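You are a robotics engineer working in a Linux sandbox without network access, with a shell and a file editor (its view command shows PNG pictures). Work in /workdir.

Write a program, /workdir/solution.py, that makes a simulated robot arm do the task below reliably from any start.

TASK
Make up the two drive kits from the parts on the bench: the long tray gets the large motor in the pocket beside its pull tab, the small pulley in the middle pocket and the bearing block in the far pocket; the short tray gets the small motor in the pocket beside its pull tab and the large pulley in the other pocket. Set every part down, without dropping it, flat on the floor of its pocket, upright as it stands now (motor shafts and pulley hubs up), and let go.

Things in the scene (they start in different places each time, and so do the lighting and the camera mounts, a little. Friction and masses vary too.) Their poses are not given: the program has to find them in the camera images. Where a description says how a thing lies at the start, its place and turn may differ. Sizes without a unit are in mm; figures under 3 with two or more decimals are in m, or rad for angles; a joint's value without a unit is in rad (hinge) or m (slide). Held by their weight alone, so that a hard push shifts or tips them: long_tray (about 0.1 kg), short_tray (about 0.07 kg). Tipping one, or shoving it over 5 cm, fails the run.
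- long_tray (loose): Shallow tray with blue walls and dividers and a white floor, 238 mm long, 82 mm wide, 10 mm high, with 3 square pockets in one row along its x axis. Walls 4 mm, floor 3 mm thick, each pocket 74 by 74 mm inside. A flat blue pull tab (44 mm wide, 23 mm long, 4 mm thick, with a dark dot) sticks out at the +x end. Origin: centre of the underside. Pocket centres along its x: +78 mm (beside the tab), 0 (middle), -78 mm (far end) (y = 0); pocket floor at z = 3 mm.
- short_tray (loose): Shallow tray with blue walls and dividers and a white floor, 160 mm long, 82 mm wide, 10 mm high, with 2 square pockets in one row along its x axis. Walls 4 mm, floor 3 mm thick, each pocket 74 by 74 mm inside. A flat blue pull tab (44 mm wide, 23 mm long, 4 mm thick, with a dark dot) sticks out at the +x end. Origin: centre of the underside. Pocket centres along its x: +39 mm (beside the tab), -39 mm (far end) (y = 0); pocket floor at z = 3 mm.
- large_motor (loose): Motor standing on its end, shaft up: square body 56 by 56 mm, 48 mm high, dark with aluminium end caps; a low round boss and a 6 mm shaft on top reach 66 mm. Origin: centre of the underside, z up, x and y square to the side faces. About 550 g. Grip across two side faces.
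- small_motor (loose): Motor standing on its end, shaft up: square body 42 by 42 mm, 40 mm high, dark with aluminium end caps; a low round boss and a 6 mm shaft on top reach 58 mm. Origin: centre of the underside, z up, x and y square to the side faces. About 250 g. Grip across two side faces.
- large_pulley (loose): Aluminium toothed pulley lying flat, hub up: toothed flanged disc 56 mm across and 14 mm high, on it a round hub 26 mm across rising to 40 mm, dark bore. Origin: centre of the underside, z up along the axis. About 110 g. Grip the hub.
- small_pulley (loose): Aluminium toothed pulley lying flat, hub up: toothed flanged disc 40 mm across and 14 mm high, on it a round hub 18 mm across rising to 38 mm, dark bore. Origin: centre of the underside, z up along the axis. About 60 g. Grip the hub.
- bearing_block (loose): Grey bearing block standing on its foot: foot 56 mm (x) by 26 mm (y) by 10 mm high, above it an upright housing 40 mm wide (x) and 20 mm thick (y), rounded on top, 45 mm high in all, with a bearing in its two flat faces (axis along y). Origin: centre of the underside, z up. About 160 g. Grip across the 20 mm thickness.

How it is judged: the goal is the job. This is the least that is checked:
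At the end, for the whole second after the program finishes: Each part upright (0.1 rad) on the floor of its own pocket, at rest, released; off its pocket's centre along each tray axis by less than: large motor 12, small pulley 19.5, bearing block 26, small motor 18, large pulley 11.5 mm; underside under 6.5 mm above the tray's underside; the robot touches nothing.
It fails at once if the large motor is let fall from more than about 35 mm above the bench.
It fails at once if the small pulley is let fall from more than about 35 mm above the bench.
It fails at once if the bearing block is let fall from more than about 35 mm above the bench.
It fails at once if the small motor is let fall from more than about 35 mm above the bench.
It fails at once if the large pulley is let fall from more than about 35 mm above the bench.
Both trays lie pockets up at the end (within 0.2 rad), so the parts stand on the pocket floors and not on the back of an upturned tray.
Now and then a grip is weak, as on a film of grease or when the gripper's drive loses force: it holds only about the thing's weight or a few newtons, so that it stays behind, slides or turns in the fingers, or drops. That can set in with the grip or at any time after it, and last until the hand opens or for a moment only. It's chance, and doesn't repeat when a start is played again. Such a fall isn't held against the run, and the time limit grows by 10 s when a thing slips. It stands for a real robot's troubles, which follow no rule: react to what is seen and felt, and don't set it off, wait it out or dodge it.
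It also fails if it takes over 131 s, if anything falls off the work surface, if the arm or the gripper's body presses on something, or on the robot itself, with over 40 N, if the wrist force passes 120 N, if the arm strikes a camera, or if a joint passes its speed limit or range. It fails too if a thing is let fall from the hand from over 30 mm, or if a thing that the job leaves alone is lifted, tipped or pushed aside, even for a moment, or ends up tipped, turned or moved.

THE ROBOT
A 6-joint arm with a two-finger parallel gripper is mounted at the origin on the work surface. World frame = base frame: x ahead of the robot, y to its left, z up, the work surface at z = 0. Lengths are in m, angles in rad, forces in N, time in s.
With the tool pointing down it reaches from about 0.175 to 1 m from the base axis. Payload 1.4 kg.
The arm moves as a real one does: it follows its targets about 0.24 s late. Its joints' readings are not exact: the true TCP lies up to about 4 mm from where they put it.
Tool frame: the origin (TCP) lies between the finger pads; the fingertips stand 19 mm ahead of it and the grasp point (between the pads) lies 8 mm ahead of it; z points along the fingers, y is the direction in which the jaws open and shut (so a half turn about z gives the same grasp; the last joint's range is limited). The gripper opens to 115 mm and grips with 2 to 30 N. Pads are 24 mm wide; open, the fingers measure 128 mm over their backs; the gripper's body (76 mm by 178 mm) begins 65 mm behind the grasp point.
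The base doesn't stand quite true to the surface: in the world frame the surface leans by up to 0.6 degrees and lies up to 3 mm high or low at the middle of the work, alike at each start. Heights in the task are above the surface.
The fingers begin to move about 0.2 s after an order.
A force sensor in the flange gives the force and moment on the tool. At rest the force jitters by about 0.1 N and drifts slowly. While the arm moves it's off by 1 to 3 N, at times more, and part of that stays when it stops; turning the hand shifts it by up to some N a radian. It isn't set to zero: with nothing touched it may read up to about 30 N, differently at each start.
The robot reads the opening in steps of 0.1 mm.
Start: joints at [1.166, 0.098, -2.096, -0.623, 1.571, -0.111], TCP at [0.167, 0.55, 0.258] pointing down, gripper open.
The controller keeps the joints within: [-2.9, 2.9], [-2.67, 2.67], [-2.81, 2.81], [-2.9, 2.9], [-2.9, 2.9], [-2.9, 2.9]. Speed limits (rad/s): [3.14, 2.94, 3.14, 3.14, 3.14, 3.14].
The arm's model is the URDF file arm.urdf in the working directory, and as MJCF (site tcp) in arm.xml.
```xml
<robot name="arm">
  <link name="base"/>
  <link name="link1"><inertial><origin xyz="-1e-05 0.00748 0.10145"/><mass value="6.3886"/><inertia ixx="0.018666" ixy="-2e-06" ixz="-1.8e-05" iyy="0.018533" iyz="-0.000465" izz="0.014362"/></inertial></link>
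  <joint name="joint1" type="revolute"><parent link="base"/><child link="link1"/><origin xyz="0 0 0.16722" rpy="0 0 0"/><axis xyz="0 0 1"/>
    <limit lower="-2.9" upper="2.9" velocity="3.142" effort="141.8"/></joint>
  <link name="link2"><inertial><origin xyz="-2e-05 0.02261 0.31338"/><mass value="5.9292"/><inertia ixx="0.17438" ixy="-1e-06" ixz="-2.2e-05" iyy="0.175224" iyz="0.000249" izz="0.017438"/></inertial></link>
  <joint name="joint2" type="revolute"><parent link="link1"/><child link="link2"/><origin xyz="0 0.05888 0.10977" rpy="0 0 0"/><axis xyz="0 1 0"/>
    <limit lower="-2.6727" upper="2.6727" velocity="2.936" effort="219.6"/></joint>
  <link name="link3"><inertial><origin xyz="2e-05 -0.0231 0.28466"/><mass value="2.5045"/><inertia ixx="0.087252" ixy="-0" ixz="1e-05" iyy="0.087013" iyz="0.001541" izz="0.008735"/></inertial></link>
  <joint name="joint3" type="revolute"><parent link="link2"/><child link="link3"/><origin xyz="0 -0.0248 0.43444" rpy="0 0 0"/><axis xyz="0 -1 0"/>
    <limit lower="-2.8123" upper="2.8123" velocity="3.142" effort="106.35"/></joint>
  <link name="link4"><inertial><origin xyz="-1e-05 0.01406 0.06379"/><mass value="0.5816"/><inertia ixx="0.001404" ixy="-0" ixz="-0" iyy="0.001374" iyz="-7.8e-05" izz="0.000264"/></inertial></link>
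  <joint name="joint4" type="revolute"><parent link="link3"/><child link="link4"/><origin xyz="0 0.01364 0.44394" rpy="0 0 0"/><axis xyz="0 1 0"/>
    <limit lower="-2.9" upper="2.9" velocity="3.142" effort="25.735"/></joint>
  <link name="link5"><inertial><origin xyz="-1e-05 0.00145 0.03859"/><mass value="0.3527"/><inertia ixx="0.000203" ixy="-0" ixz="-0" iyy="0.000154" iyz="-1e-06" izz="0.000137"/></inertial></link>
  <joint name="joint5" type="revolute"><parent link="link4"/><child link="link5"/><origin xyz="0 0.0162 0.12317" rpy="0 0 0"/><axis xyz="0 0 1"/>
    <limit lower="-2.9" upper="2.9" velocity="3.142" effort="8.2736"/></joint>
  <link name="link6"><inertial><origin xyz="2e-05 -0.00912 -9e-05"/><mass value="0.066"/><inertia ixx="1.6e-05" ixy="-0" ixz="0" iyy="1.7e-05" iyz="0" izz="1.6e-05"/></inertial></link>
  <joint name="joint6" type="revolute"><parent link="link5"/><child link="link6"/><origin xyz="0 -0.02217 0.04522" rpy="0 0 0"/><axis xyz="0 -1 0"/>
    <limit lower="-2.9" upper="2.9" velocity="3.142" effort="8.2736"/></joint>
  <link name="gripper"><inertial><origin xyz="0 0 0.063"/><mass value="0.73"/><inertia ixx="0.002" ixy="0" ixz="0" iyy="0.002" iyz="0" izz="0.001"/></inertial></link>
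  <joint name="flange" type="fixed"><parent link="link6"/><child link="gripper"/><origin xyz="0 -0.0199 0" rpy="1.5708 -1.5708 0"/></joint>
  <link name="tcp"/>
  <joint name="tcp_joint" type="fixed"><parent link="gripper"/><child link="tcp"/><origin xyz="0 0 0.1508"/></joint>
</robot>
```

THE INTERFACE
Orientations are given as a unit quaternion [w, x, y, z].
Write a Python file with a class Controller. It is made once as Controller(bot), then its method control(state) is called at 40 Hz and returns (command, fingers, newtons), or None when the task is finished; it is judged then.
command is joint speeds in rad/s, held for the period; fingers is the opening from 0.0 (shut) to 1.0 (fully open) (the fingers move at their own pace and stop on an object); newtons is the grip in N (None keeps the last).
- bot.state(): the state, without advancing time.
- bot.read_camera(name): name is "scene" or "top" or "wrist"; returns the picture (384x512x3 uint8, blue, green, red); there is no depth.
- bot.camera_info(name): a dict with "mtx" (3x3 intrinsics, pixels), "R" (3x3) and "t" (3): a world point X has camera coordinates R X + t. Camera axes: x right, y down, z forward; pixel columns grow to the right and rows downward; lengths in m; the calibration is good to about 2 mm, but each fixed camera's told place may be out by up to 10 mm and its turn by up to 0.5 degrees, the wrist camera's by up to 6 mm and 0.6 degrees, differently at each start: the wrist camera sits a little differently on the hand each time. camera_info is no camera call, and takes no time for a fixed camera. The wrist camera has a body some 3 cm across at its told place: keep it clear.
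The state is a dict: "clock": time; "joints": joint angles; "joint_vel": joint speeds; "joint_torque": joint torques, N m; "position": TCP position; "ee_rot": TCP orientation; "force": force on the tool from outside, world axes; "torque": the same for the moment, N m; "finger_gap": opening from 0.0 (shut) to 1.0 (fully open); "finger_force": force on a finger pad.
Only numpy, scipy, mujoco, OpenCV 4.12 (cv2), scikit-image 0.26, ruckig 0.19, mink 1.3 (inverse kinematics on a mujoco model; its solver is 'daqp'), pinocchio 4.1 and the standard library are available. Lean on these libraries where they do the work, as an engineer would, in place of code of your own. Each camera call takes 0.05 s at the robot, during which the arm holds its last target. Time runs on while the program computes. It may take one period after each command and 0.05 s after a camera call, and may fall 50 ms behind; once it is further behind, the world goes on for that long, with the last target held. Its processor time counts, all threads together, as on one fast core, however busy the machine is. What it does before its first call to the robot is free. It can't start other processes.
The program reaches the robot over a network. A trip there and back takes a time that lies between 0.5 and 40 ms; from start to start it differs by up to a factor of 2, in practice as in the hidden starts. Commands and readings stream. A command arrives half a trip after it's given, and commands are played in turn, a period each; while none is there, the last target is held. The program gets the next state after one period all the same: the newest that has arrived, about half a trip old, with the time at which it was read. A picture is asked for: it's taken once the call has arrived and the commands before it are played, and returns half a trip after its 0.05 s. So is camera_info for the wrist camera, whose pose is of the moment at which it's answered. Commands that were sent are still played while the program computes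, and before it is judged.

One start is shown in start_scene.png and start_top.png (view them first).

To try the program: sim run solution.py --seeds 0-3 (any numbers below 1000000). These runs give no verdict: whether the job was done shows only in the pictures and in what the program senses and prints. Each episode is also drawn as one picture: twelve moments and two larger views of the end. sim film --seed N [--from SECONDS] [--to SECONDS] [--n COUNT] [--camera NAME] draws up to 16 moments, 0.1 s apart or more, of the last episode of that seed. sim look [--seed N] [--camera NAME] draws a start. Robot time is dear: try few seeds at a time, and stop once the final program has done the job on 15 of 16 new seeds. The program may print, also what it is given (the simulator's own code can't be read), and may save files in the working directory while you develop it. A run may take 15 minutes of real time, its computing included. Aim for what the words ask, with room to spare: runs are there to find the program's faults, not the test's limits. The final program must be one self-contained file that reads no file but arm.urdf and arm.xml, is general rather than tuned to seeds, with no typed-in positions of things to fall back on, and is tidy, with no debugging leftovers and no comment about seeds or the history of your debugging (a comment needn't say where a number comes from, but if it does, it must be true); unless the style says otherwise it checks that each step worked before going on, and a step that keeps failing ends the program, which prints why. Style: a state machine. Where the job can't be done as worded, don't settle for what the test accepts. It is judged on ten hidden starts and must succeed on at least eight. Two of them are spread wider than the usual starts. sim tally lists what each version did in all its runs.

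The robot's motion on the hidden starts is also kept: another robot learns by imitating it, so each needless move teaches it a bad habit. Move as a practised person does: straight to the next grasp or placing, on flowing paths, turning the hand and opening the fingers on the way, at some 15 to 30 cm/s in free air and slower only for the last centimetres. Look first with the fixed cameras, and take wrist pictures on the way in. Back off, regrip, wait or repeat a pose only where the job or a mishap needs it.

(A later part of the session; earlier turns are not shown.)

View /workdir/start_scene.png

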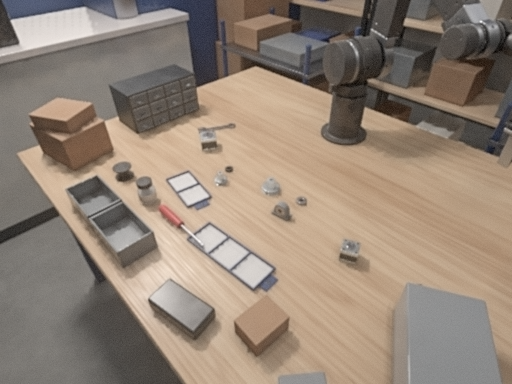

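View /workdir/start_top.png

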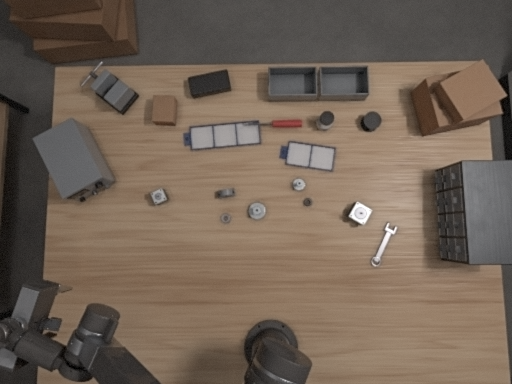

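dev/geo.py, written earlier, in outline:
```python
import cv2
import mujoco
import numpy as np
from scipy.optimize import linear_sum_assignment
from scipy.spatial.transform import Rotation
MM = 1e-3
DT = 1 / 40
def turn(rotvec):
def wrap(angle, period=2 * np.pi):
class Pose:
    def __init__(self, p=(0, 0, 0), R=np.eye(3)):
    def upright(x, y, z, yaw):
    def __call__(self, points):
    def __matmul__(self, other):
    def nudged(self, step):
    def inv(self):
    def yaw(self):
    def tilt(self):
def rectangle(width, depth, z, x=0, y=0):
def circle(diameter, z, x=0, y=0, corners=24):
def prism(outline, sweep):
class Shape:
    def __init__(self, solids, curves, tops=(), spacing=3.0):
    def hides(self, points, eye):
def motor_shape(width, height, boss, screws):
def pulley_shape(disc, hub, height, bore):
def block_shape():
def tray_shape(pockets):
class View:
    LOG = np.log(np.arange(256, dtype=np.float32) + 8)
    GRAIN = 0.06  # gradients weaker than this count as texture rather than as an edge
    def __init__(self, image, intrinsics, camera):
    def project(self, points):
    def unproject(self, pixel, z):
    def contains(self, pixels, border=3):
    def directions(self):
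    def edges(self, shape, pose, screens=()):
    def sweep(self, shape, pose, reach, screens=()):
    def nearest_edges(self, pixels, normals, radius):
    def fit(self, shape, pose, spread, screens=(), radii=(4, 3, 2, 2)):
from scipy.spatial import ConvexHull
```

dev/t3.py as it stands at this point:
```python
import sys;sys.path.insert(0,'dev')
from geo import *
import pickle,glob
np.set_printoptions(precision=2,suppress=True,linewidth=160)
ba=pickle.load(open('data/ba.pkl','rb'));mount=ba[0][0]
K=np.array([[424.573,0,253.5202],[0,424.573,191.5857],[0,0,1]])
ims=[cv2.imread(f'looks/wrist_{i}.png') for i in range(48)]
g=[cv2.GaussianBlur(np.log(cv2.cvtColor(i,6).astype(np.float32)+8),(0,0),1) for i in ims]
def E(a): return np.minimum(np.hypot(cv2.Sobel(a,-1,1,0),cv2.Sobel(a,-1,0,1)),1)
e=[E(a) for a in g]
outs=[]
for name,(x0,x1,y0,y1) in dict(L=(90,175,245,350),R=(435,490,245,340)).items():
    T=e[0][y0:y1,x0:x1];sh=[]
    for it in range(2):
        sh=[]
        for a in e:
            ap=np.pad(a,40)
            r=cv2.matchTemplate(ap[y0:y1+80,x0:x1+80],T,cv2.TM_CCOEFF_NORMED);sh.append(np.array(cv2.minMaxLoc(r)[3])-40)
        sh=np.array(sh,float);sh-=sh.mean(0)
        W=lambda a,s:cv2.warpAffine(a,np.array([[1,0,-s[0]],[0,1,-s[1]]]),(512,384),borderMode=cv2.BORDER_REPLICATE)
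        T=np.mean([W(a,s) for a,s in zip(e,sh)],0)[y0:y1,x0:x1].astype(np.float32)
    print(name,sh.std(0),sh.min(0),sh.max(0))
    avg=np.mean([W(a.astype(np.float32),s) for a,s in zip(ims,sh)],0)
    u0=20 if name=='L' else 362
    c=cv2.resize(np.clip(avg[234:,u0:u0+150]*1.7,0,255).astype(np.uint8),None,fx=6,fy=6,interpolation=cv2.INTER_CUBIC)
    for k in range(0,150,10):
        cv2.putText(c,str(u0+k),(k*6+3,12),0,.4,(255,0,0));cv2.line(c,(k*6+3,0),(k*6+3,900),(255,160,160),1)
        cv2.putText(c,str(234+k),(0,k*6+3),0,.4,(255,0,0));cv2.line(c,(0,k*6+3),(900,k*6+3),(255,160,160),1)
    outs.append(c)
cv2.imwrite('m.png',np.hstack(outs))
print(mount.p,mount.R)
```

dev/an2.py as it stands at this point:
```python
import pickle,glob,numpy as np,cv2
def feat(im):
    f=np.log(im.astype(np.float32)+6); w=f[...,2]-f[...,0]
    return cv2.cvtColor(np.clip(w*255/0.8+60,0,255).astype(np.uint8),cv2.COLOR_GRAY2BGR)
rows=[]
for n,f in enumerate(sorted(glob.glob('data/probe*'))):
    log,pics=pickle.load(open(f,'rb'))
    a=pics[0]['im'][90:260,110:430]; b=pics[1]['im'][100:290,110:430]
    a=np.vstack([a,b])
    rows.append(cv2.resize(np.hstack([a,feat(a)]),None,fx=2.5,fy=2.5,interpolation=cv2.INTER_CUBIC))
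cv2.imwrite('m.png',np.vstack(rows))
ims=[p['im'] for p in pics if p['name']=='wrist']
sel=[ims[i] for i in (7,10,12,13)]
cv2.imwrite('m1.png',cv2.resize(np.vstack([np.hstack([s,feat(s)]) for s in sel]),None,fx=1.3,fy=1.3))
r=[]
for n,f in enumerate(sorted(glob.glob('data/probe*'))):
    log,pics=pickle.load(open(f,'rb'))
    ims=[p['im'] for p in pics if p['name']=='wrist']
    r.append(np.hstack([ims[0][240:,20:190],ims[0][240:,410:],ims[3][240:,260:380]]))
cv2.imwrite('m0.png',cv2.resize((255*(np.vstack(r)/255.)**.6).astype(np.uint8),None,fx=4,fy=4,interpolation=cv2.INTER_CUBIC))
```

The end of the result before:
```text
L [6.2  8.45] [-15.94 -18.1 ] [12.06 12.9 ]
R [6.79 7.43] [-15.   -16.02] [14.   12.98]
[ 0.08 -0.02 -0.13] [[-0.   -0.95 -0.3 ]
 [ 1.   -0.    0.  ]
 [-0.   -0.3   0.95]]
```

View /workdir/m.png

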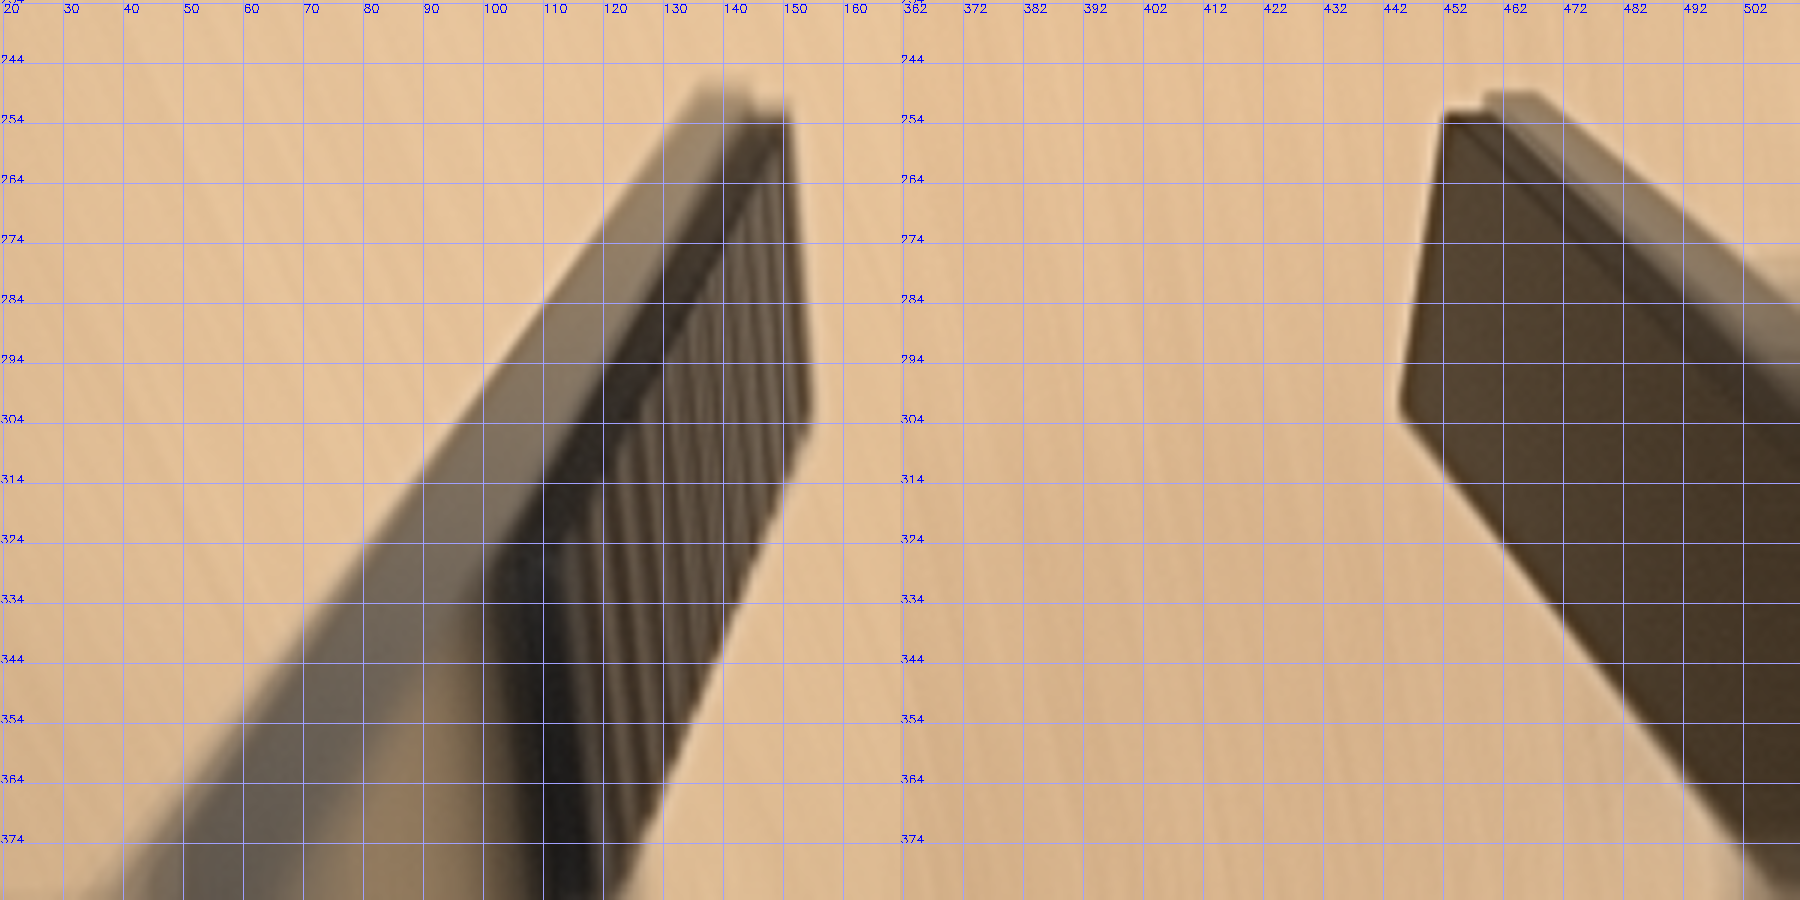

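```bash
cd /workdir; cat > dev/det.py <<'EOF'
from geo import *
from functools import cached_property

def finger_outlines(offset):
    pad = np.array([[x, offset, z] for x, z in ((11.3, 19), (-11.3, 19), (-11.3, -30), (11.3, -30))])
    blade = np.array([[12, offset + y, z] for y, z in ((2.7, 19), (6.5, 19), (11, -55), (2.7, -55))])
    return [prism(pad, (0, 2.7, 0)), prism(blade, (-24, 0, 0))], [pad, blade[1:3], blade[:2]]

def jaws_shape():
    solids, curves = finger_outlines(57.5)
    flip = (1, -1, 1)
    return Shape(solids + [s * flip for s in solids], curves + [c * flip for c in curves], spacing=1.5)

def greyness(view):
    warmth = cv2.GaussianBlur(view.warmth, (0, 0), 2)
    wood = cv2.blur(cv2.morphologyEx(warmth, cv2.MORPH_CLOSE, np.ones((31, 31))), (15, 15))
    wood = np.maximum(wood, 0.6 * np.median(warmth[100:300, 130:380]))
    return np.clip((0.85 - view.warmth / wood) / 0.65, 0, 1)

def contrast(view):
    level = cv2.medianBlur((view.light * 40).astype(np.uint8), 41) / np.float32(40)
    return np.clip((np.abs(view.light - level) - 0.1) / 0.3, 0, 1)

def paint(canvas, pixels, value):
    cv2.fillConvexPoly(canvas, cv2.convexHull(np.rint(pixels * 16).astype(np.int32)), value, cv2.LINE_8, 4)

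def overlap(view, picture, outlines, pose, reach):
    """Dice"""
    Z = 3
    pixels = [view.project(pose(o)) for o in outlines]
    low = np.floor(np.vstack(pixels).min(axis=0)) - 4
    size = (np.ceil(np.vstack(pixels).max(axis=0)) + 5 - low).astype(int)
    fine = np.zeros(size[::-1] * Z, np.uint8)
    for p in pixels:
        paint(fine, (p - low) * Z + 1, 1)
    model = cv2.GaussianBlur(cv2.resize(fine.astype(np.float32), size, interpolation=cv2.INTER_AREA), (0, 0), 0.8)
    window = cv2.dilate((model > 0.5).astype(np.float32), cv2.getStructuringElement(cv2.MORPH_ELLIPSE, (7, 7)))
    patch = cv2.getRectSubPix(picture, size + 2 * reach, tuple(low + (size - 1) / 2))
    match = 2 * cv2.matchTemplate(patch, model, cv2.TM_CCORR) / (cv2.matchTemplate(patch * patch, window, cv2.TM_CCORR) + np.sum(model ** 2))
    _, best, _, shift = cv2.minMaxLoc(match)
    centre = pose(outlines[0].mean(axis=0))
    moved = view.unproject(view.project(centre) + np.array(shift) - reach, centre[2])
    return best, Pose(pose.p + moved - centre, pose.R)

def peaks(view, picture, z, least, count):
    rows, columns = np.nonzero((picture == cv2.dilate(picture, np.ones((7, 7)))) & (picture > least))
    order = np.argsort(-picture[rows, columns])
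    spots = [view.unproject((columns[i], rows[i]), z) for i in order]
    return [s for s in spots if s[0] > 0.1 and 0.2 < np.hypot(*s[:2]) < 0.9][:count]

def find_trays(top, grey):
    blue = cv2.GaussianBlur(-top.warmth, (0, 0), 2)
    tabs = peaks(top, blue, 0.004, 0.1, 3)
    table = []
    for name in ('long', 'short'):
        shape = SH[name]; row = []
        tab = shape.tops[1].mean(axis=0) * (1, 1, 0)
        for spot in tabs:
            def at(yaw): return Pose.upright(*spot[:2], 0, yaw) @ Pose(-tab)
            def cover(yaw):
                px = top.project(at(yaw)(shape.points * (1, .8, 1)))
                return cv2.remap(grey, px[None].astype(np.float32), None, cv2.INTER_LINEAR).mean()
            yaw = max(np.arange(0, 2 * np.pi, 0.07), key=cover)
            _, pose = max((top.sweep(shape, at(yaw + d), 0.008) for d in np.arange(-2, 3) * 0.04), key=lambda r: r[0])
            row.append(top.fit(shape, pose, (.01, .01, 1e-4, 1e-4, 1e-4, .05), radii=(3, 2, 2)))
        table.append(row)
    S = np.array([[r[0] for r in row] for row in table])
    return [table[i][j] for i, j in zip(*linear_sum_assignment(-S))], S

YAWS = dict(large_motor=np.arange(6) * np.pi / 12, small_motor=np.arange(6) * np.pi / 12, large_pulley=[0], small_pulley=[0], block=np.arange(12) * np.pi / 12)
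first = lambda r: r[0]
def find_parts(top, grey, trays, scene=None):
    grey = grey.copy()
    for n, (_, P) in zip(('long', 'short'), trays):
        for t in SH[n].tops: 
            m = np.zeros(grey.shape, np.uint8); paint(m, top.project(P(t)), 1); grey[cv2.dilate(m, np.ones((3, 3))) > 0] = 0
    blobs = cv2.GaussianBlur(grey, (0, 0), 3.5) - cv2.GaussianBlur(grey, (0, 0), 9)
    spots = peaks(top, blobs, 0, 0.1, 30)
    T = []
    if scene: F = np.maximum(greyness(scene), contrast(scene))
    for name, yaws in YAWS.items():
        sh = SH[name]; row = []
        for s in spots:
            p = top.unproject(top.project(s), sh.tops[0][0, 2] if name!='block' else .03)
            d, P = max((overlap(top, grey, sh.tops, Pose.upright(p[0], p[1], 0, y), 3) for y in yaws), key=first)
            e = top.fit(sh, P, (.003, .003, 1e-4, 1e-4, 1e-4, .1), radii=(2, 1))[0]
            d2 = overlap(scene, F, sh.solids, P, 3)[0] if scene and scene.contains(scene.project(P.p)) else 0
            row.append((d, e, d2, P))
        T.append(row)
    return spots, T
EOF
cat > dev/t4.py <<'EOF'
import sys;sys.path.insert(0,'dev')
from det import *
import pickle,glob,time
np.set_printoptions(precision=2,suppress=True,linewidth=200)
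ba=pickle.load(open('data/ba.pkl','rb'));mount=ba[0][0]
K=np.array([[424.573,0,253.5202],[0,424.573,191.5857],[0,0,1]])
J=jaws_shape()
def cal(im):
    V=View(im,K,mount)
    s,P=V.sweep(J,Pose(),.010)
    s2,P=V.fit(J,P,[.003,.003,.003,.005,.005,.005],radii=(5,4,3,2,2))
    return s,s2,P
R=[]
for i in range(48):
    s,s2,P=cal(cv2.imread(f'looks/wrist_{i}.png'));M=P.inv@mount
    R.append(np.r_[s,s2,(M.p-mount.p)*1e3,np.degrees(Rotation.from_matrix(P.R.T).as_rotvec())])
R=np.array(R);print(R[:12]);print(R.mean(0),R.std(0),R.min(0),R.max(0),sep='\n')
for (m,x),f in zip(ba,sorted(glob.glob('data/probe*'))):
    log,pics=pickle.load(open(f,'rb'))
    P=cal(pics[2]['im'])[2];M=P.inv@mount;B=mount.nudged(x[:6])
    print(np.degrees(Rotation.from_matrix(P.R.T).as_rotvec()),[(B(M.inv(np.array([0,0,z])))-[0,0,z])*1e3 for z in (.02,.1,.2)])
out=[]
for f in sorted(glob.glob('data/snap*')):
    d=pickle.load(open(f,'rb'));t0=time.process_time()
    top,scene=[View(d[n][0],d[n][1]['mtx'],camof(d[n][1])) for n in('top','scene')]
    g=greyness(top);tr,S=find_trays(top,g);t1=time.process_time()
    sh=[]
    for n,(_,P) in zip(('long','short'),tr):
        s,Q=scene.sweep(SH[n],P,.035);s2,Q=scene.fit(SH[n],Q,(.01,.01,1e-4,1e-4,1e-4,.02));sh.append(Q.p-P.p)
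    scene.camera=Pose(scene.camera.p-np.mean(sh,0),scene.camera.R)
    spots,T=find_parts(top,g,tr,scene)
    A=np.array([[r[:3] for r in row] for row in T]);sc=A@[1,.3,.5]
    r,c=linear_sum_assignment(-sc)
    print(S.ravel(),np.array(sh).ravel()*1e3,len(spots),t1-t0,time.process_time()-t1)
    im=cv2.resize(d['top'][0],None,fx=2,fy=2)
    for i,j in zip(r,c):
        o=[k for k in np.argsort(-sc[i]) if k not in c][0]
        print('   ',list(YAWS)[i],A[i,j],'alt',A[i,o],spots[o][:2],'other cls',sc[:,j])
        cv2.putText(im,'MmPpB'[i],tuple((top.project(T[i][j][3].p)*2+[15,0]).astype(int)),0,.8,(0,255,0),2)
    out.append(im[160:580,180:920])
    if len(out)==1: cv2.imwrite('m1.png',cv2.resize(np.vstack([g,np.maximum(greyness(scene),contrast(scene))])*255,None,fx=2,fy=2))
cv2.imwrite('m.png',cv2.resize(np.vstack([np.hstack(out[i:i+3]) for i in range(0,12,3)]),None,fx=.8,fy=.8))
EOF
OMP_NUM_THREADS=1 python3 dev/t4.py
```

View /workdir/m.png

View /workdir/m1.png

```text
[[ 0.37  0.59  4.13 -1.2   0.99 -0.34 -0.14  0.18]
 [ 0.52  0.69  3.36  4.82  0.64 -0.3  -0.12  0.07]
 [ 0.51  0.71  5.38  0.55  0.1  -0.16 -0.08  0.07]
 [ 0.53  0.66  0.4   0.47  1.75 -0.27 -0.1   0.02]
 [ 0.49  0.65 -0.19  0.75 -0.81 -0.19 -0.15  0.03]
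 [ 0.53  0.65 -3.02 -0.28 -1.8  -0.3  -0.15  0.13]
 [ 0.44  0.67  0.96 -1.11  3.57 -0.25 -0.12  0.03]
 [ 0.57  0.64  0.67  2.51  0.96 -0.19 -0.07  0.11]
 [ 0.53  0.68  2.25  3.43  1.96 -0.15 -0.03 -0.01]
 [ 0.43  0.59  0.91 -1.56  2.19 -0.38 -0.14  0.16]
 [ 0.46  0.66  4.61  4.28 -3.16 -0.18 -0.14 -0.08]
 [ 0.46  0.77  5.53 -0.26 -1.06 -0.1  -0.    0.06]]
[ 0.49  0.68  1.3   1.39  1.03 -0.27 -0.12  0.1 ]
[0.05 0.05 2.74 2.24 1.95 0.13 0.06 0.12]
[ 0.37  0.57 -4.05 -3.01 -3.16 -0.57 -0.25 -0.15]
[0.58 0.77 5.85 6.29 4.78 0.05 0.02 0.38]
[-0.16 -0.13  0.01] [array([-0.99, -1.19,  0.54]), array([-0.3 , -0.74,  0.54]), array([ 0.57, -0.18,  0.53])]
[-0.33 -0.14  0.18] [array([-1.12, -0.02,  0.29]), array([-0.2 ,  0.61,  0.28]), array([0.95, 1.39, 0.27])]
[0.58 0.75 0.76 0.74] [-1.62  7.2   0.   -1.4   2.14 -0.  ] 30 0.07049257599999992 0.7018485570000002
    large_motor [0.99 0.56 0.94] alt [0.95 0.29 0.88] [ 0.73 -0.29] other cls [1.62 1.36 1.5  1.31 1.43]
    small_motor [0.99 0.54 0.9 ] alt [0.91 0.28 0.91] [ 0.73 -0.29] other cls [1.27 1.61 1.5  1.47 1.43]
    large_pulley [0.99 0.69 0.96] alt [0.98 0.44 0.86] [ 0.73 -0.29] other cls [1.32 1.53 1.68 1.39 1.46]
    small_pulley [0.99 0.72 0.9 ] alt [0.9  0.45 0.72] [ 0.78 -0.15] other cls [0.92 1.31 1.23 1.65 1.35]
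    block [0.86 0.61 0.96] alt [0.92 0.44 0.79] [ 0.78 -0.15] other cls [0.92 1.31 1.19 1.38 1.52]
[0.82 0.6  0.81 0.77] [ 4.27  0.85 -0.    5.95  6.29  0.  ] 30 0.06352316599999996 0.7862209180000002
    large_motor [0.99 0.5  0.9 ] alt [0.92 0.38 0.88] [0.88 0.17] other cls [1.59 1.38 1.45 1.28 1.45]
    small_motor [0.98 0.63 0.88] alt [0.87 0.32 0.89] [ 0.76 -0.35] other cls [1.27 1.62 1.56 1.46 1.46]
    large_pulley [0.99 0.69 0.96] alt [0.95 0.33 0.85] [ 0.76 -0.35] other cls [1.35 1.5  1.68 1.38 1.45]
    small_pulley [0.98 0.57 0.83] alt [0.81 0.28 0.85] [0.5 0.7] other cls [0.91 1.26 1.19 1.57 1.34]
    block [0.94 0.5  0.91] alt [0.83 0.44 0.87] [0.88 0.17] other cls [1.   1.34 1.29 1.46 1.55]
[0.64 0.82 0.82 0.8 ] [ 2.65  0.9  -0.    4.53  4.13  0.  ] 30 0.06476052899999996 0.7386422050000001
    large_motor [0.98 0.57 0.95] alt [0.88 0.39 0.88] [ 0.53 -0.57] other cls [1.63 1.39 1.42 1.3  1.39]
    small_motor [0.99 0.6  0.93] alt [0.96 0.31 0.87] [ 0.65 -0.03] other cls [1.32 1.63 1.54 1.48 1.44]
    large_pulley [0.99 0.71 0.94] alt [0.98 0.48 0.85] [ 0.76 -0.35] other cls [1.33 1.48 1.67 1.38 1.45]
    small_pulley [0.99 0.66 0.88] alt [0.83 0.39 0.81] [0.55 0.55] other cls [0.96 1.34 1.22 1.63 1.38]
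    block [0.98 0.65 0.93] alt [0.9  0.3  0.84] [ 0.76 -0.35] other cls [1.1  1.4  1.35 1.38 1.64]
[0.79 0.65 0.78 0.82] [-15.02   0.1    0.   -13.88  -4.43  -0.  ] 29 0.06305422600000021 0.7663904389999994
    large_motor [0.99 0.47 0.94] alt [0.85 0.34 0.9 ] [ 0.87 -0.03] other cls [1.6  1.38 1.47 1.25 1.44]
    small_motor [0.98 0.53 0.96] alt [0.95 0.21 0.94] [ 0.63 -0.42] other cls [1.25 1.62 1.54 1.46 1.38]
    large_pulley [0.99 0.71 0.99] alt [0.96 0.33 0.88] [ 0.63 -0.42] other cls [1.39 1.44 1.69 1.35 1.49]
    small_pulley [0.99 0.65 0.96] alt [0.85 0.42 0.84] [ 0.78 -0.17] other cls [0.94 1.34 1.22 1.67 1.33]
    block [0.94 0.51 0.91] alt [0.9  0.3  0.86] [ 0.78 -0.17] other cls [0.94 1.36 1.26 1.49 1.55]
[0.59 0.8  0.8  0.78] [14.29 37.46 -0.   13.56 24.97 -0.  ] 30 0.07674882799999949 0.7566201399999999
    large_motor [0.99 0.5  0.94] alt [0.92 0.4  0.93] [0.88 0.15] other cls [1.61 1.38 1.5  1.26 1.41]
    small_motor [0.99 0.56 0.91] alt [0.92 0.36 0.91] [ 0.75 -0.43] other cls [1.3  1.61 1.51 1.49 1.38]
    large_pulley [1.   0.7  0.97] alt [0.97 0.39 0.87] [ 0.75 -0.43] other cls [1.35 1.53 1.69 1.35 1.45]
    small_pulley [0.99 0.68 0.95] alt [0.84 0.39 0.82] [0.54 0.54] other cls [0.96 1.36 1.28 1.67 1.41]
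    block [0.9  0.51 0.91] alt [0.9  0.34 0.82] [ 0.75 -0.43] other cls [0.88 1.22 1.15 1.4  1.51]
[0.58 0.76 0.78 0.75] [20.51 -8.35 -0.   21.17 -4.97  0.  ] 30 0.06973828499999968 0.6991474970000002
    large_motor [0.99 0.62 0.96] alt [0.92 0.23 0.91] [0.88 0.17] other cls [1.66 1.41 1.45 1.26 1.42]
    small_motor [0.98 0.55 0.92] alt [0.93 0.32 0.93] [ 0.71 -0.3 ] other cls [1.29 1.61 1.52 1.48 1.41]
    large_pulley [0.99 0.66 0.97] alt [0.93 0.41 0.84] [ 0.77 -0.14] other cls [1.36 1.5  1.67 1.38 1.42]
    small_pulley [0.99 0.61 0.93] alt [0.86 0.45 0.79] [ 0.77 -0.14] other cls [0.98 1.32 1.21 1.63 1.33]
    block [0.91 0.44 0.93] alt [0.9  0.18 0.85] [ 0.71 -0.3 ] other cls [0.98 1.33 1.29 1.43 1.51]
[0.6  0.79 0.81 0.78] [ -8.1  -19.31   0.    -7.86 -22.08   0.  ] 27 0.061013925000000135 0.631192618
    large_motor [0.99 0.63 0.94] alt [0.86 0.41 0.88] [ 0.85 -0.01] other cls [1.65 1.43 1.46 1.3  1.42]
    small_motor [0.99 0.52 0.93] alt [0.94 0.33 0.93] [ 0.72 -0.42] other cls [1.29 1.61 1.59 1.53 1.5 ]
    large_pulley [0.99 0.72 0.98] alt [0.96 0.39 0.88] [ 0.72 -0.42] other cls [1.38 1.54 1.7  1.35 1.46]
    small_pulley [1.   0.63 0.95] alt [0.83 0.42 0.79] [ 0.78 -0.11] other cls [1.   1.32 1.22 1.66 1.33]
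    block [0.91 0.52 0.94] alt [0.87 0.43 0.8 ] [ 0.78 -0.11] other cls [1.05 1.37 1.34 1.45 1.54]
[0.58 0.78 0.77 0.77] [ -1.56 -12.33   0.    -3.06 -11.76   0.  ] 28 0.06313472200000003 0.8479927389999995
    large_motor [0.99 0.46 0.89] alt [0.85 0.38 0.85] [ 0.85 -0.21] other cls [1.57 1.39 1.42 1.29 1.41]
    small_motor [0.99 0.59 0.97] alt [0.95 0.22 0.93] [ 0.73 -0.44] other cls [1.34 1.65 1.55 1.48 1.46]
    large_pulley [0.99 0.65 0.99] alt [0.95 0.41 0.88] [ 0.73 -0.44] other cls [1.37 1.51 1.68 1.3  1.39]
    small_pulley [0.99 0.63 0.94] alt [0.84 0.41 0.79] [ 0.77 -0.16] other cls [0.99 1.34 1.26 1.65 1.4 ]
    block [0.95 0.67 0.94] alt [0.92 0.2  0.88] [ 0.73 -0.44] other cls [1.05 1.37 1.3  1.39 1.62]
[0.52 0.77 0.77 0.77] [ 7.93  2.02  0.    6.9  -0.78 -0.  ] 29 0.061348480999999566 0.8508425899999992
    large_motor [0.99 0.54 0.95] alt [0.95 0.33 0.9 ] [ 0.73 -0.32] other cls [1.62 1.36 1.47 1.3  1.4 ]
    small_motor [0.99 0.52 0.9 ] alt [0.91 0.38 0.91] [ 0.73 -0.32] other cls [1.28 1.6  1.53 1.51 1.38]
    large_pulley [0.99 0.71 0.95] alt [0.97 0.45 0.85] [ 0.73 -0.32] other cls [1.34 1.46 1.68 1.38 1.5 ]
    small_pulley [0.99 0.67 0.85] alt [0.9  0.38 0.74] [ 0.76 -0.13] other cls [0.99 1.32 1.19 1.62 1.35]
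    block [0.82 0.52 0.89] alt [0.9  0.28 0.82] [ 0.73 -0.32] other cls [0.87 1.24 1.14 1.45 1.42]
[0.58 0.78 0.8  0.79] [-4.09 -1.26 -0.   -6.63  0.3   0.  ] 29 0.07647210599999887 0.82788766
    large_motor [0.98 0.53 0.93] alt [0.91 0.2  0.9 ] [0.88 0.16] other cls [1.61 1.36 1.45 1.31 1.42]
    small_motor [0.99 0.6  0.88] alt [0.92 0.3  0.94] [ 0.73 -0.33] other cls [1.27 1.61 1.5  1.48 1.43]
    large_pulley [0.99 0.76 0.96] alt [0.97 0.39 0.89] [ 0.73 -0.33] other cls [1.31 1.48 1.7  1.39 1.39]
    small_pulley [0.99 0.59 0.87] alt [0.85 0.57 0.75] [ 0.74 -0.15] other cls [1.06 1.38 1.21 1.6  1.28]
    block [0.97 0.56 0.81] alt [0.81 0.47 0.87] [0.88 0.16] other cls [1.04 1.3  1.28 1.43 1.54]
[0.58 0.79 0.77 0.78] [-2.17 17.06  0.   -0.26 14.17 -0.  ] 30 0.0650330849999996 0.7602600719999995
    large_motor [0.99 0.54 0.93] alt [0.92 0.38 0.91] [0.88 0.15] other cls [1.62 1.42 1.45 1.28 1.43]
    small_motor [0.99 0.54 0.94] alt [0.95 0.34 0.88] [ 0.74 -0.32] other cls [1.28 1.62 1.54 1.5  1.43]
    large_pulley [0.99 0.71 0.98] alt [0.98 0.44 0.84] [ 0.74 -0.32] other cls [1.38 1.48 1.69 1.37 1.5 ]
    small_pulley [0.99 0.58 0.92] alt [0.86 0.44 0.73] [ 0.78 -0.21] other cls [0.92 1.3  1.21 1.62 1.38]
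    block [0.87 0.61 0.91] alt [0.9  0.44 0.74] [ 0.78 -0.21] other cls [0.9  1.24 1.17 1.38 1.5 ]
[0.61 0.77 0.81 0.74] [ 0.82 10.17  0.   -0.72  7.44  0.  ] 28 0.06386269000000055 0.8610057940000004
    large_motor [0.98 0.65 0.94] alt [0.85 0.4  0.89] [ 0.86 -0.03] other cls [1.65 1.41 1.45 1.26 1.44]
    small_motor [0.99 0.58 0.89] alt [0.94 0.35 0.95] [ 0.73 -0.36] other cls [1.2  1.61 1.53 1.5  1.42]
    large_pulley [0.98 0.73 0.89] alt [0.96 0.4  0.89] [ 0.73 -0.36] other cls [1.27 1.39 1.65 1.38 1.44]
    small_pulley [0.99 0.66 0.94] alt [0.84 0.45 0.83] [ 0.65 -0.24] other cls [0.92 1.3  1.19 1.66 1.3 ]
    block [0.95 0.6  0.83] alt [0.89 0.33 0.87] [ 0.65 -0.24] other cls [1.03 1.27 1.24 1.46 1.54]
[ WARN:0@2.212] global loadsave.cpp:1063 imwrite_ Unsupported depth image for selected encoder is fallbacked to CV_8U.
```

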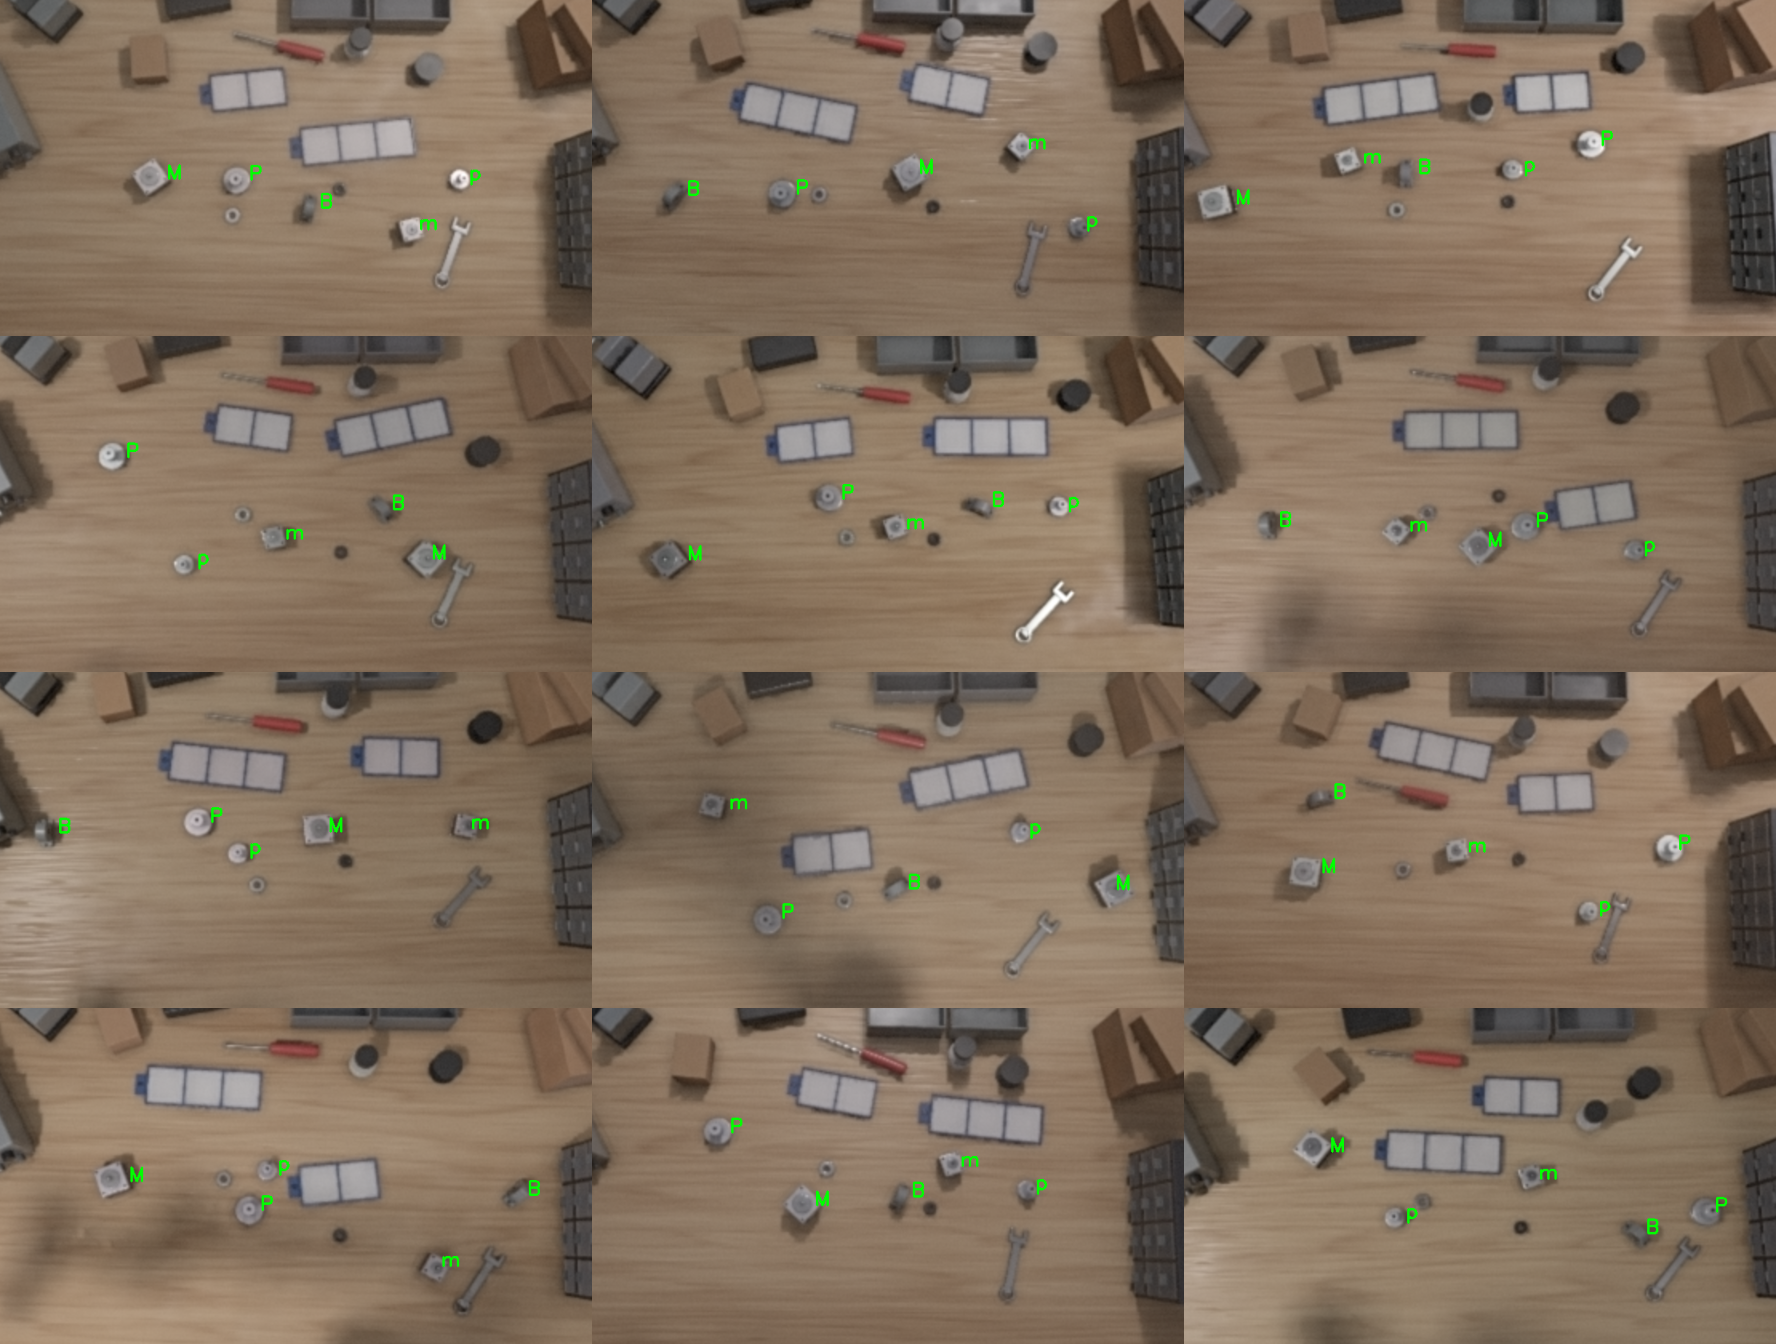

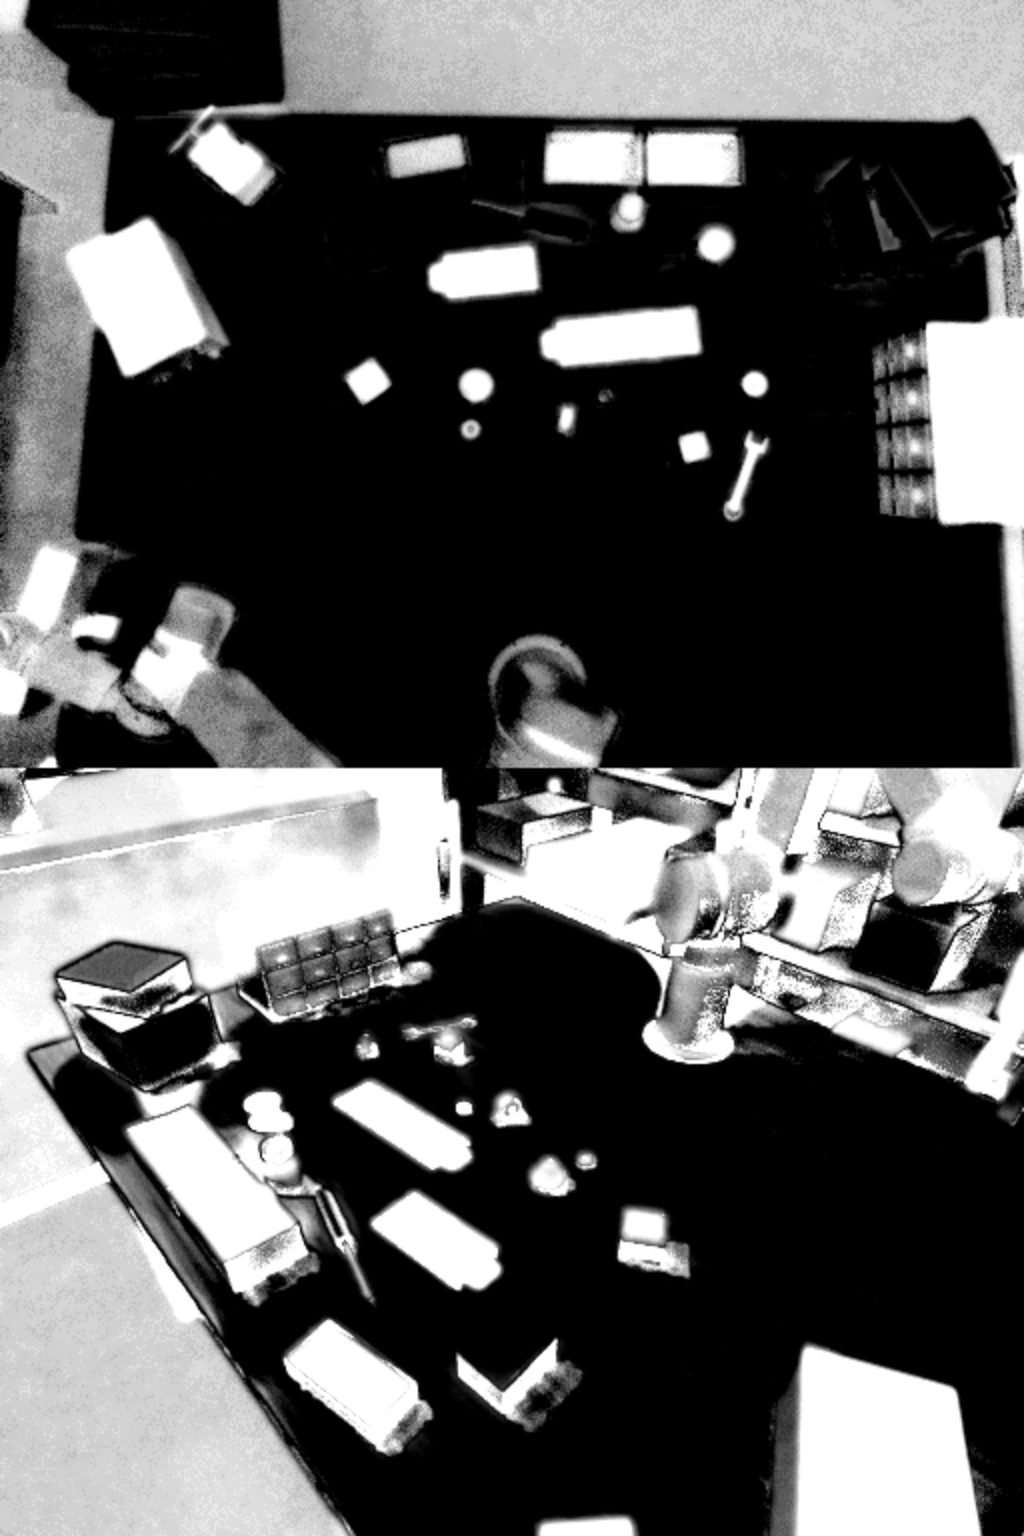

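```bash
cd /workdir; cat > dev/t5.py <<'EOF'
import sys;sys.path.insert(0,'dev')
from det import *
import pickle,glob,time
np.set_printoptions(precision=2,suppress=True,linewidth=200)
b=SH['block'];b.tops=b.tops[1:]
def solid(view):
    wood=np.median(view.light[150:300,180:380])
    return (greyness(view)>.5)|(view.light<wood-.6)
CELL=.005;O=np.array([0.1,-.8]);N=(170,320)
def carve(views,masks):
    H=np.zeros(N,np.float32);alive=np.ones(N,bool)
    for z in np.arange(.01,.25,.01):
        occ=np.ones(N,bool)
        for v,m in zip(views,masks):
            c=v.camera.inv
            Hm=v.K@np.c_[c.R[:,1]*CELL,c.R[:,0]*CELL,c([O[0],O[1],z])]
            occ&=cv2.warpPerspective(m,Hm,N[::-1],flags=cv2.INTER_NEAREST|cv2.WARP_INVERSE_MAP,borderValue=1)>0
        alive=occ&(cv2.dilate(alive.astype(np.uint8),np.ones((3,3)))>0)
        H[alive]=z
    return H
out=[]
for f in sorted(glob.glob('data/snap*')):
    d=pickle.load(open(f,'rb'));t0=time.process_time()
    top,scene=[View(d[n][0],d[n][1]['mtx'],camof(d[n][1])) for n in('top','scene')]
    g=greyness(top);tr,S=find_trays(top,g);t1=time.process_time()
    sh=[]
    for n,(_,P) in zip(('long','short'),tr):
        s,Q=scene.sweep(SH[n],P,.035);s2,Q=scene.fit(SH[n],Q,(.01,.01,1e-4,1e-4,1e-4,.02));sh.append(Q.p-P.p)
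    scene.camera=Pose(scene.camera.p-np.mean(sh,0),scene.camera.R)
    spots,T=find_parts(top,g,tr,scene)
    A=np.array([[r[:3] for r in row] for row in T]);sc=A@[1,.4,.5]
    r,c=linear_sum_assignment(-sc)
    marg=[sc[i,j]-sc[i,[k for k in np.argsort(-sc[i]) if k not in c][0]] for i,j in zip(r,c)]
    print(np.array(marg),A[4,c[4]],sc[4,c],np.degrees(T[4][c[4]][3].yaw).round())
    mt=solid(top).astype(np.uint8);ms=solid(scene).astype(np.uint8)
    for n,(_,P) in zip(('long','short'),tr):
        for t in SH[n].tops: paint(mt,top.project(P(t*1.05)),0)
    ms=cv2.dilate(cv2.morphologyEx(ms,cv2.MORPH_CLOSE,np.ones((7,7))),np.ones((3,3)))
    mt=cv2.morphologyEx(mt,cv2.MORPH_CLOSE,np.ones((3,3)))
    t0=time.process_time();H=carve((top,scene),(mt,ms))
    im=cv2.applyColorMap(np.clip(H*1000*1.25,0,255).astype(np.uint8),cv2.COLORMAP_TURBO)[::-1,::-1]
    im=cv2.resize(im,None,fx=1.8,fy=1.8,interpolation=0)
    for (x,y) in [(.6,.65),(.45,-.7)]:
        i,j=((np.array([x,y])-O)/CELL).astype(int);cv2.putText(im,'%d'%(H[i,j]*1000),(int((320-j)*1.8)-15,int((170-i)*1.8)),0,.5,(0,0,0))
    out.append(im)
cv2.imwrite('m.png',np.vstack([np.hstack(out[i:i+3]) for i in range(0,12,3)]))
EOF
OMP_NUM_THREADS=1 python3 dev/t5.py
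```

View /workdir/m.png

```text
[0.17 0.18 0.17 0.28 0.34] [0.98 0.61 0.96] [1.3  1.4  1.41 1.4  1.7 ] 165.0
[0.13 0.23 0.23 0.28 0.24] [0.95 0.46 0.92] [1.29 1.37 1.36 1.36 1.59] 135.0
[0.21 0.17 0.15 0.3  0.25] [0.9  0.65 0.93] [1.29 1.38 1.39 1.49 1.62] 0.0
[0.22 0.17 0.23 0.29 0.28] [0.95 0.51 0.92] [1.23 1.41 1.44 1.39 1.61] 30.0
[0.12 0.15 0.2  0.33 0.33] [0.94 0.65 0.97] [1.32 1.39 1.41 1.45 1.69] 60.0
[0.25 0.15 0.23 0.26 0.27] [0.96 0.52 0.93] [1.3  1.43 1.34 1.43 1.63] 15.0
[0.24 0.12 0.22 0.33 0.21] [0.92 0.45 0.92] [1.2  1.47 1.41 1.39 1.57] 165.0
[0.19 0.21 0.2  0.31 0.32] [0.94 0.67 0.94] [1.25 1.47 1.35 1.43 1.68] 120.0
[0.15 0.14 0.17 0.26 0.28] [0.97 0.59 0.93] [1.24 1.44 1.39 1.43 1.67] 105.0
[0.23 0.16 0.21 0.21 0.17] [0.91 0.62 0.82] [1.33 1.36 1.37 1.4  1.56] 135.0
[0.15 0.15 0.19 0.28 0.29] [0.97 0.61 0.91] [1.29 1.46 1.42 1.4  1.67] 150.0
[0.25 0.11 0.16 0.29 0.27] [0.93 0.63 0.83] [1.31 1.44 1.36 1.38 1.6 ] 45.0
```

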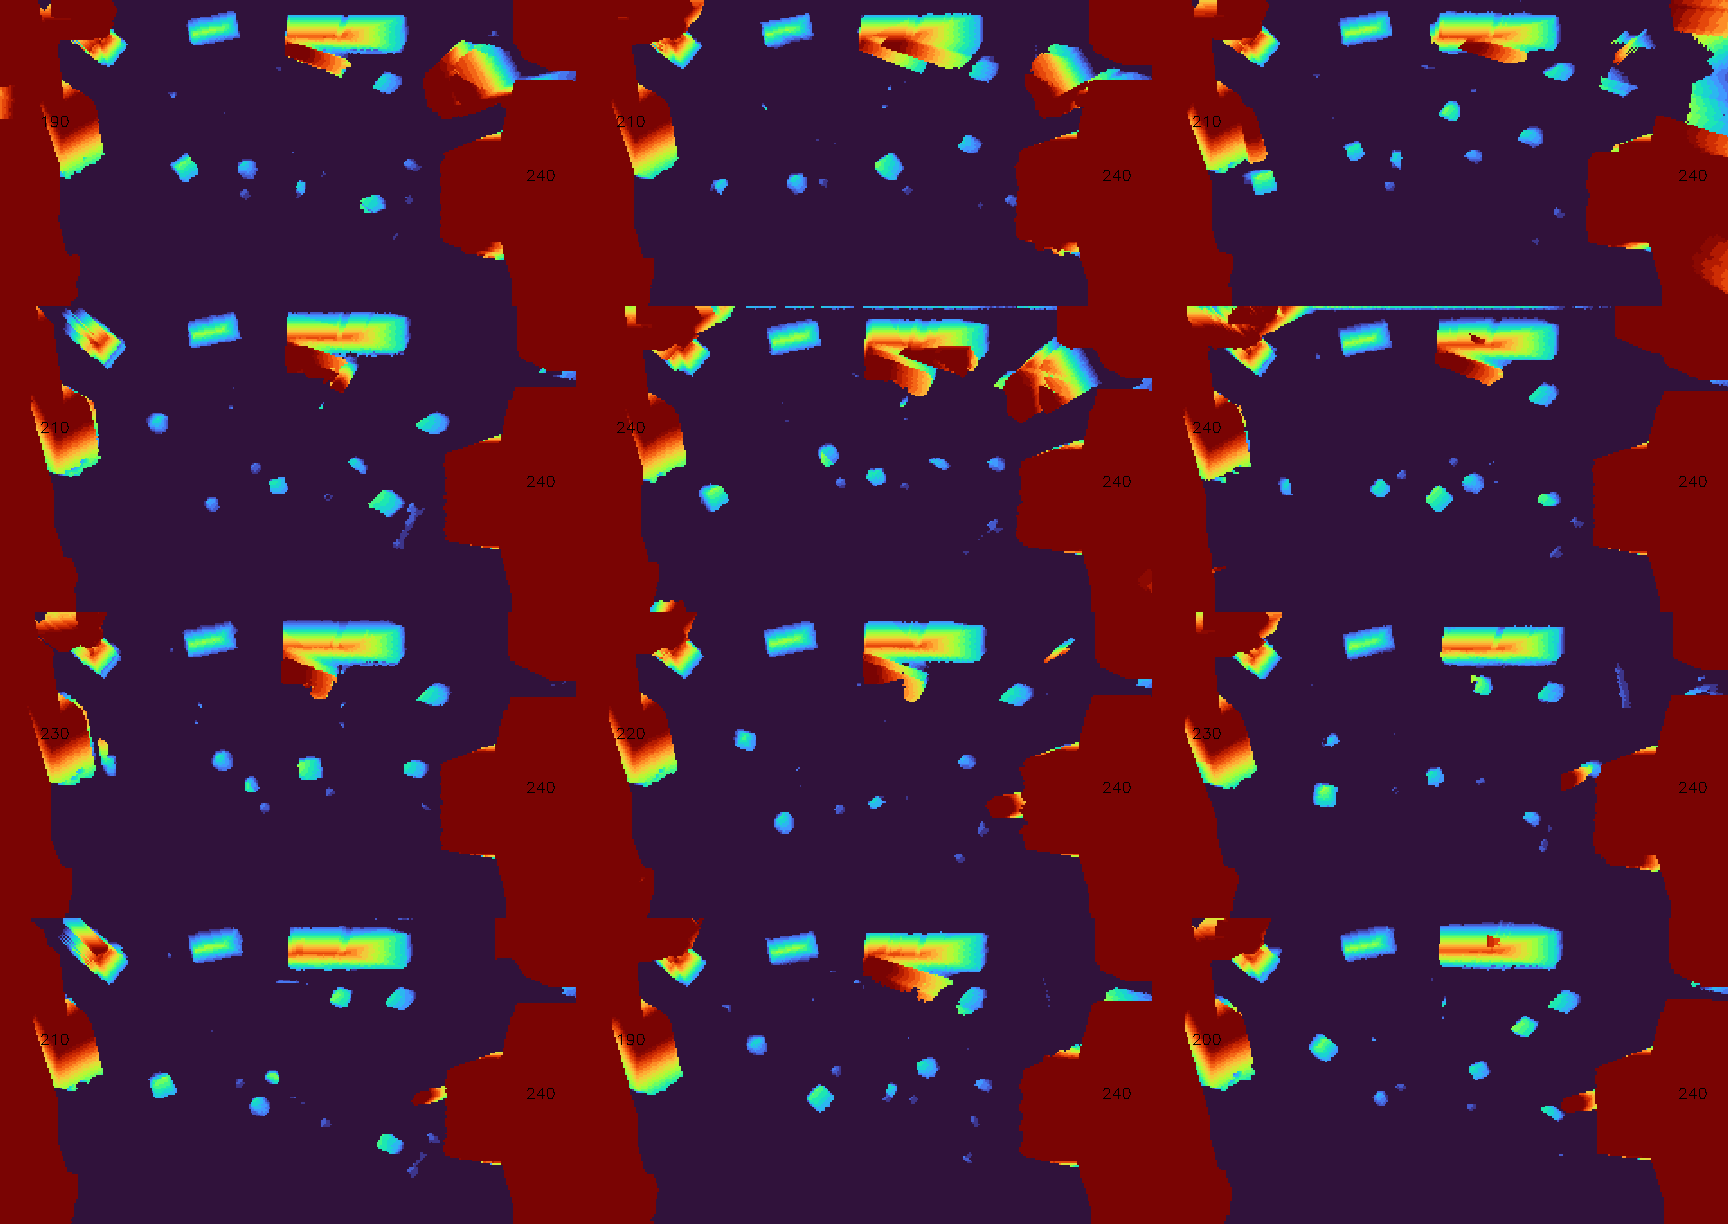

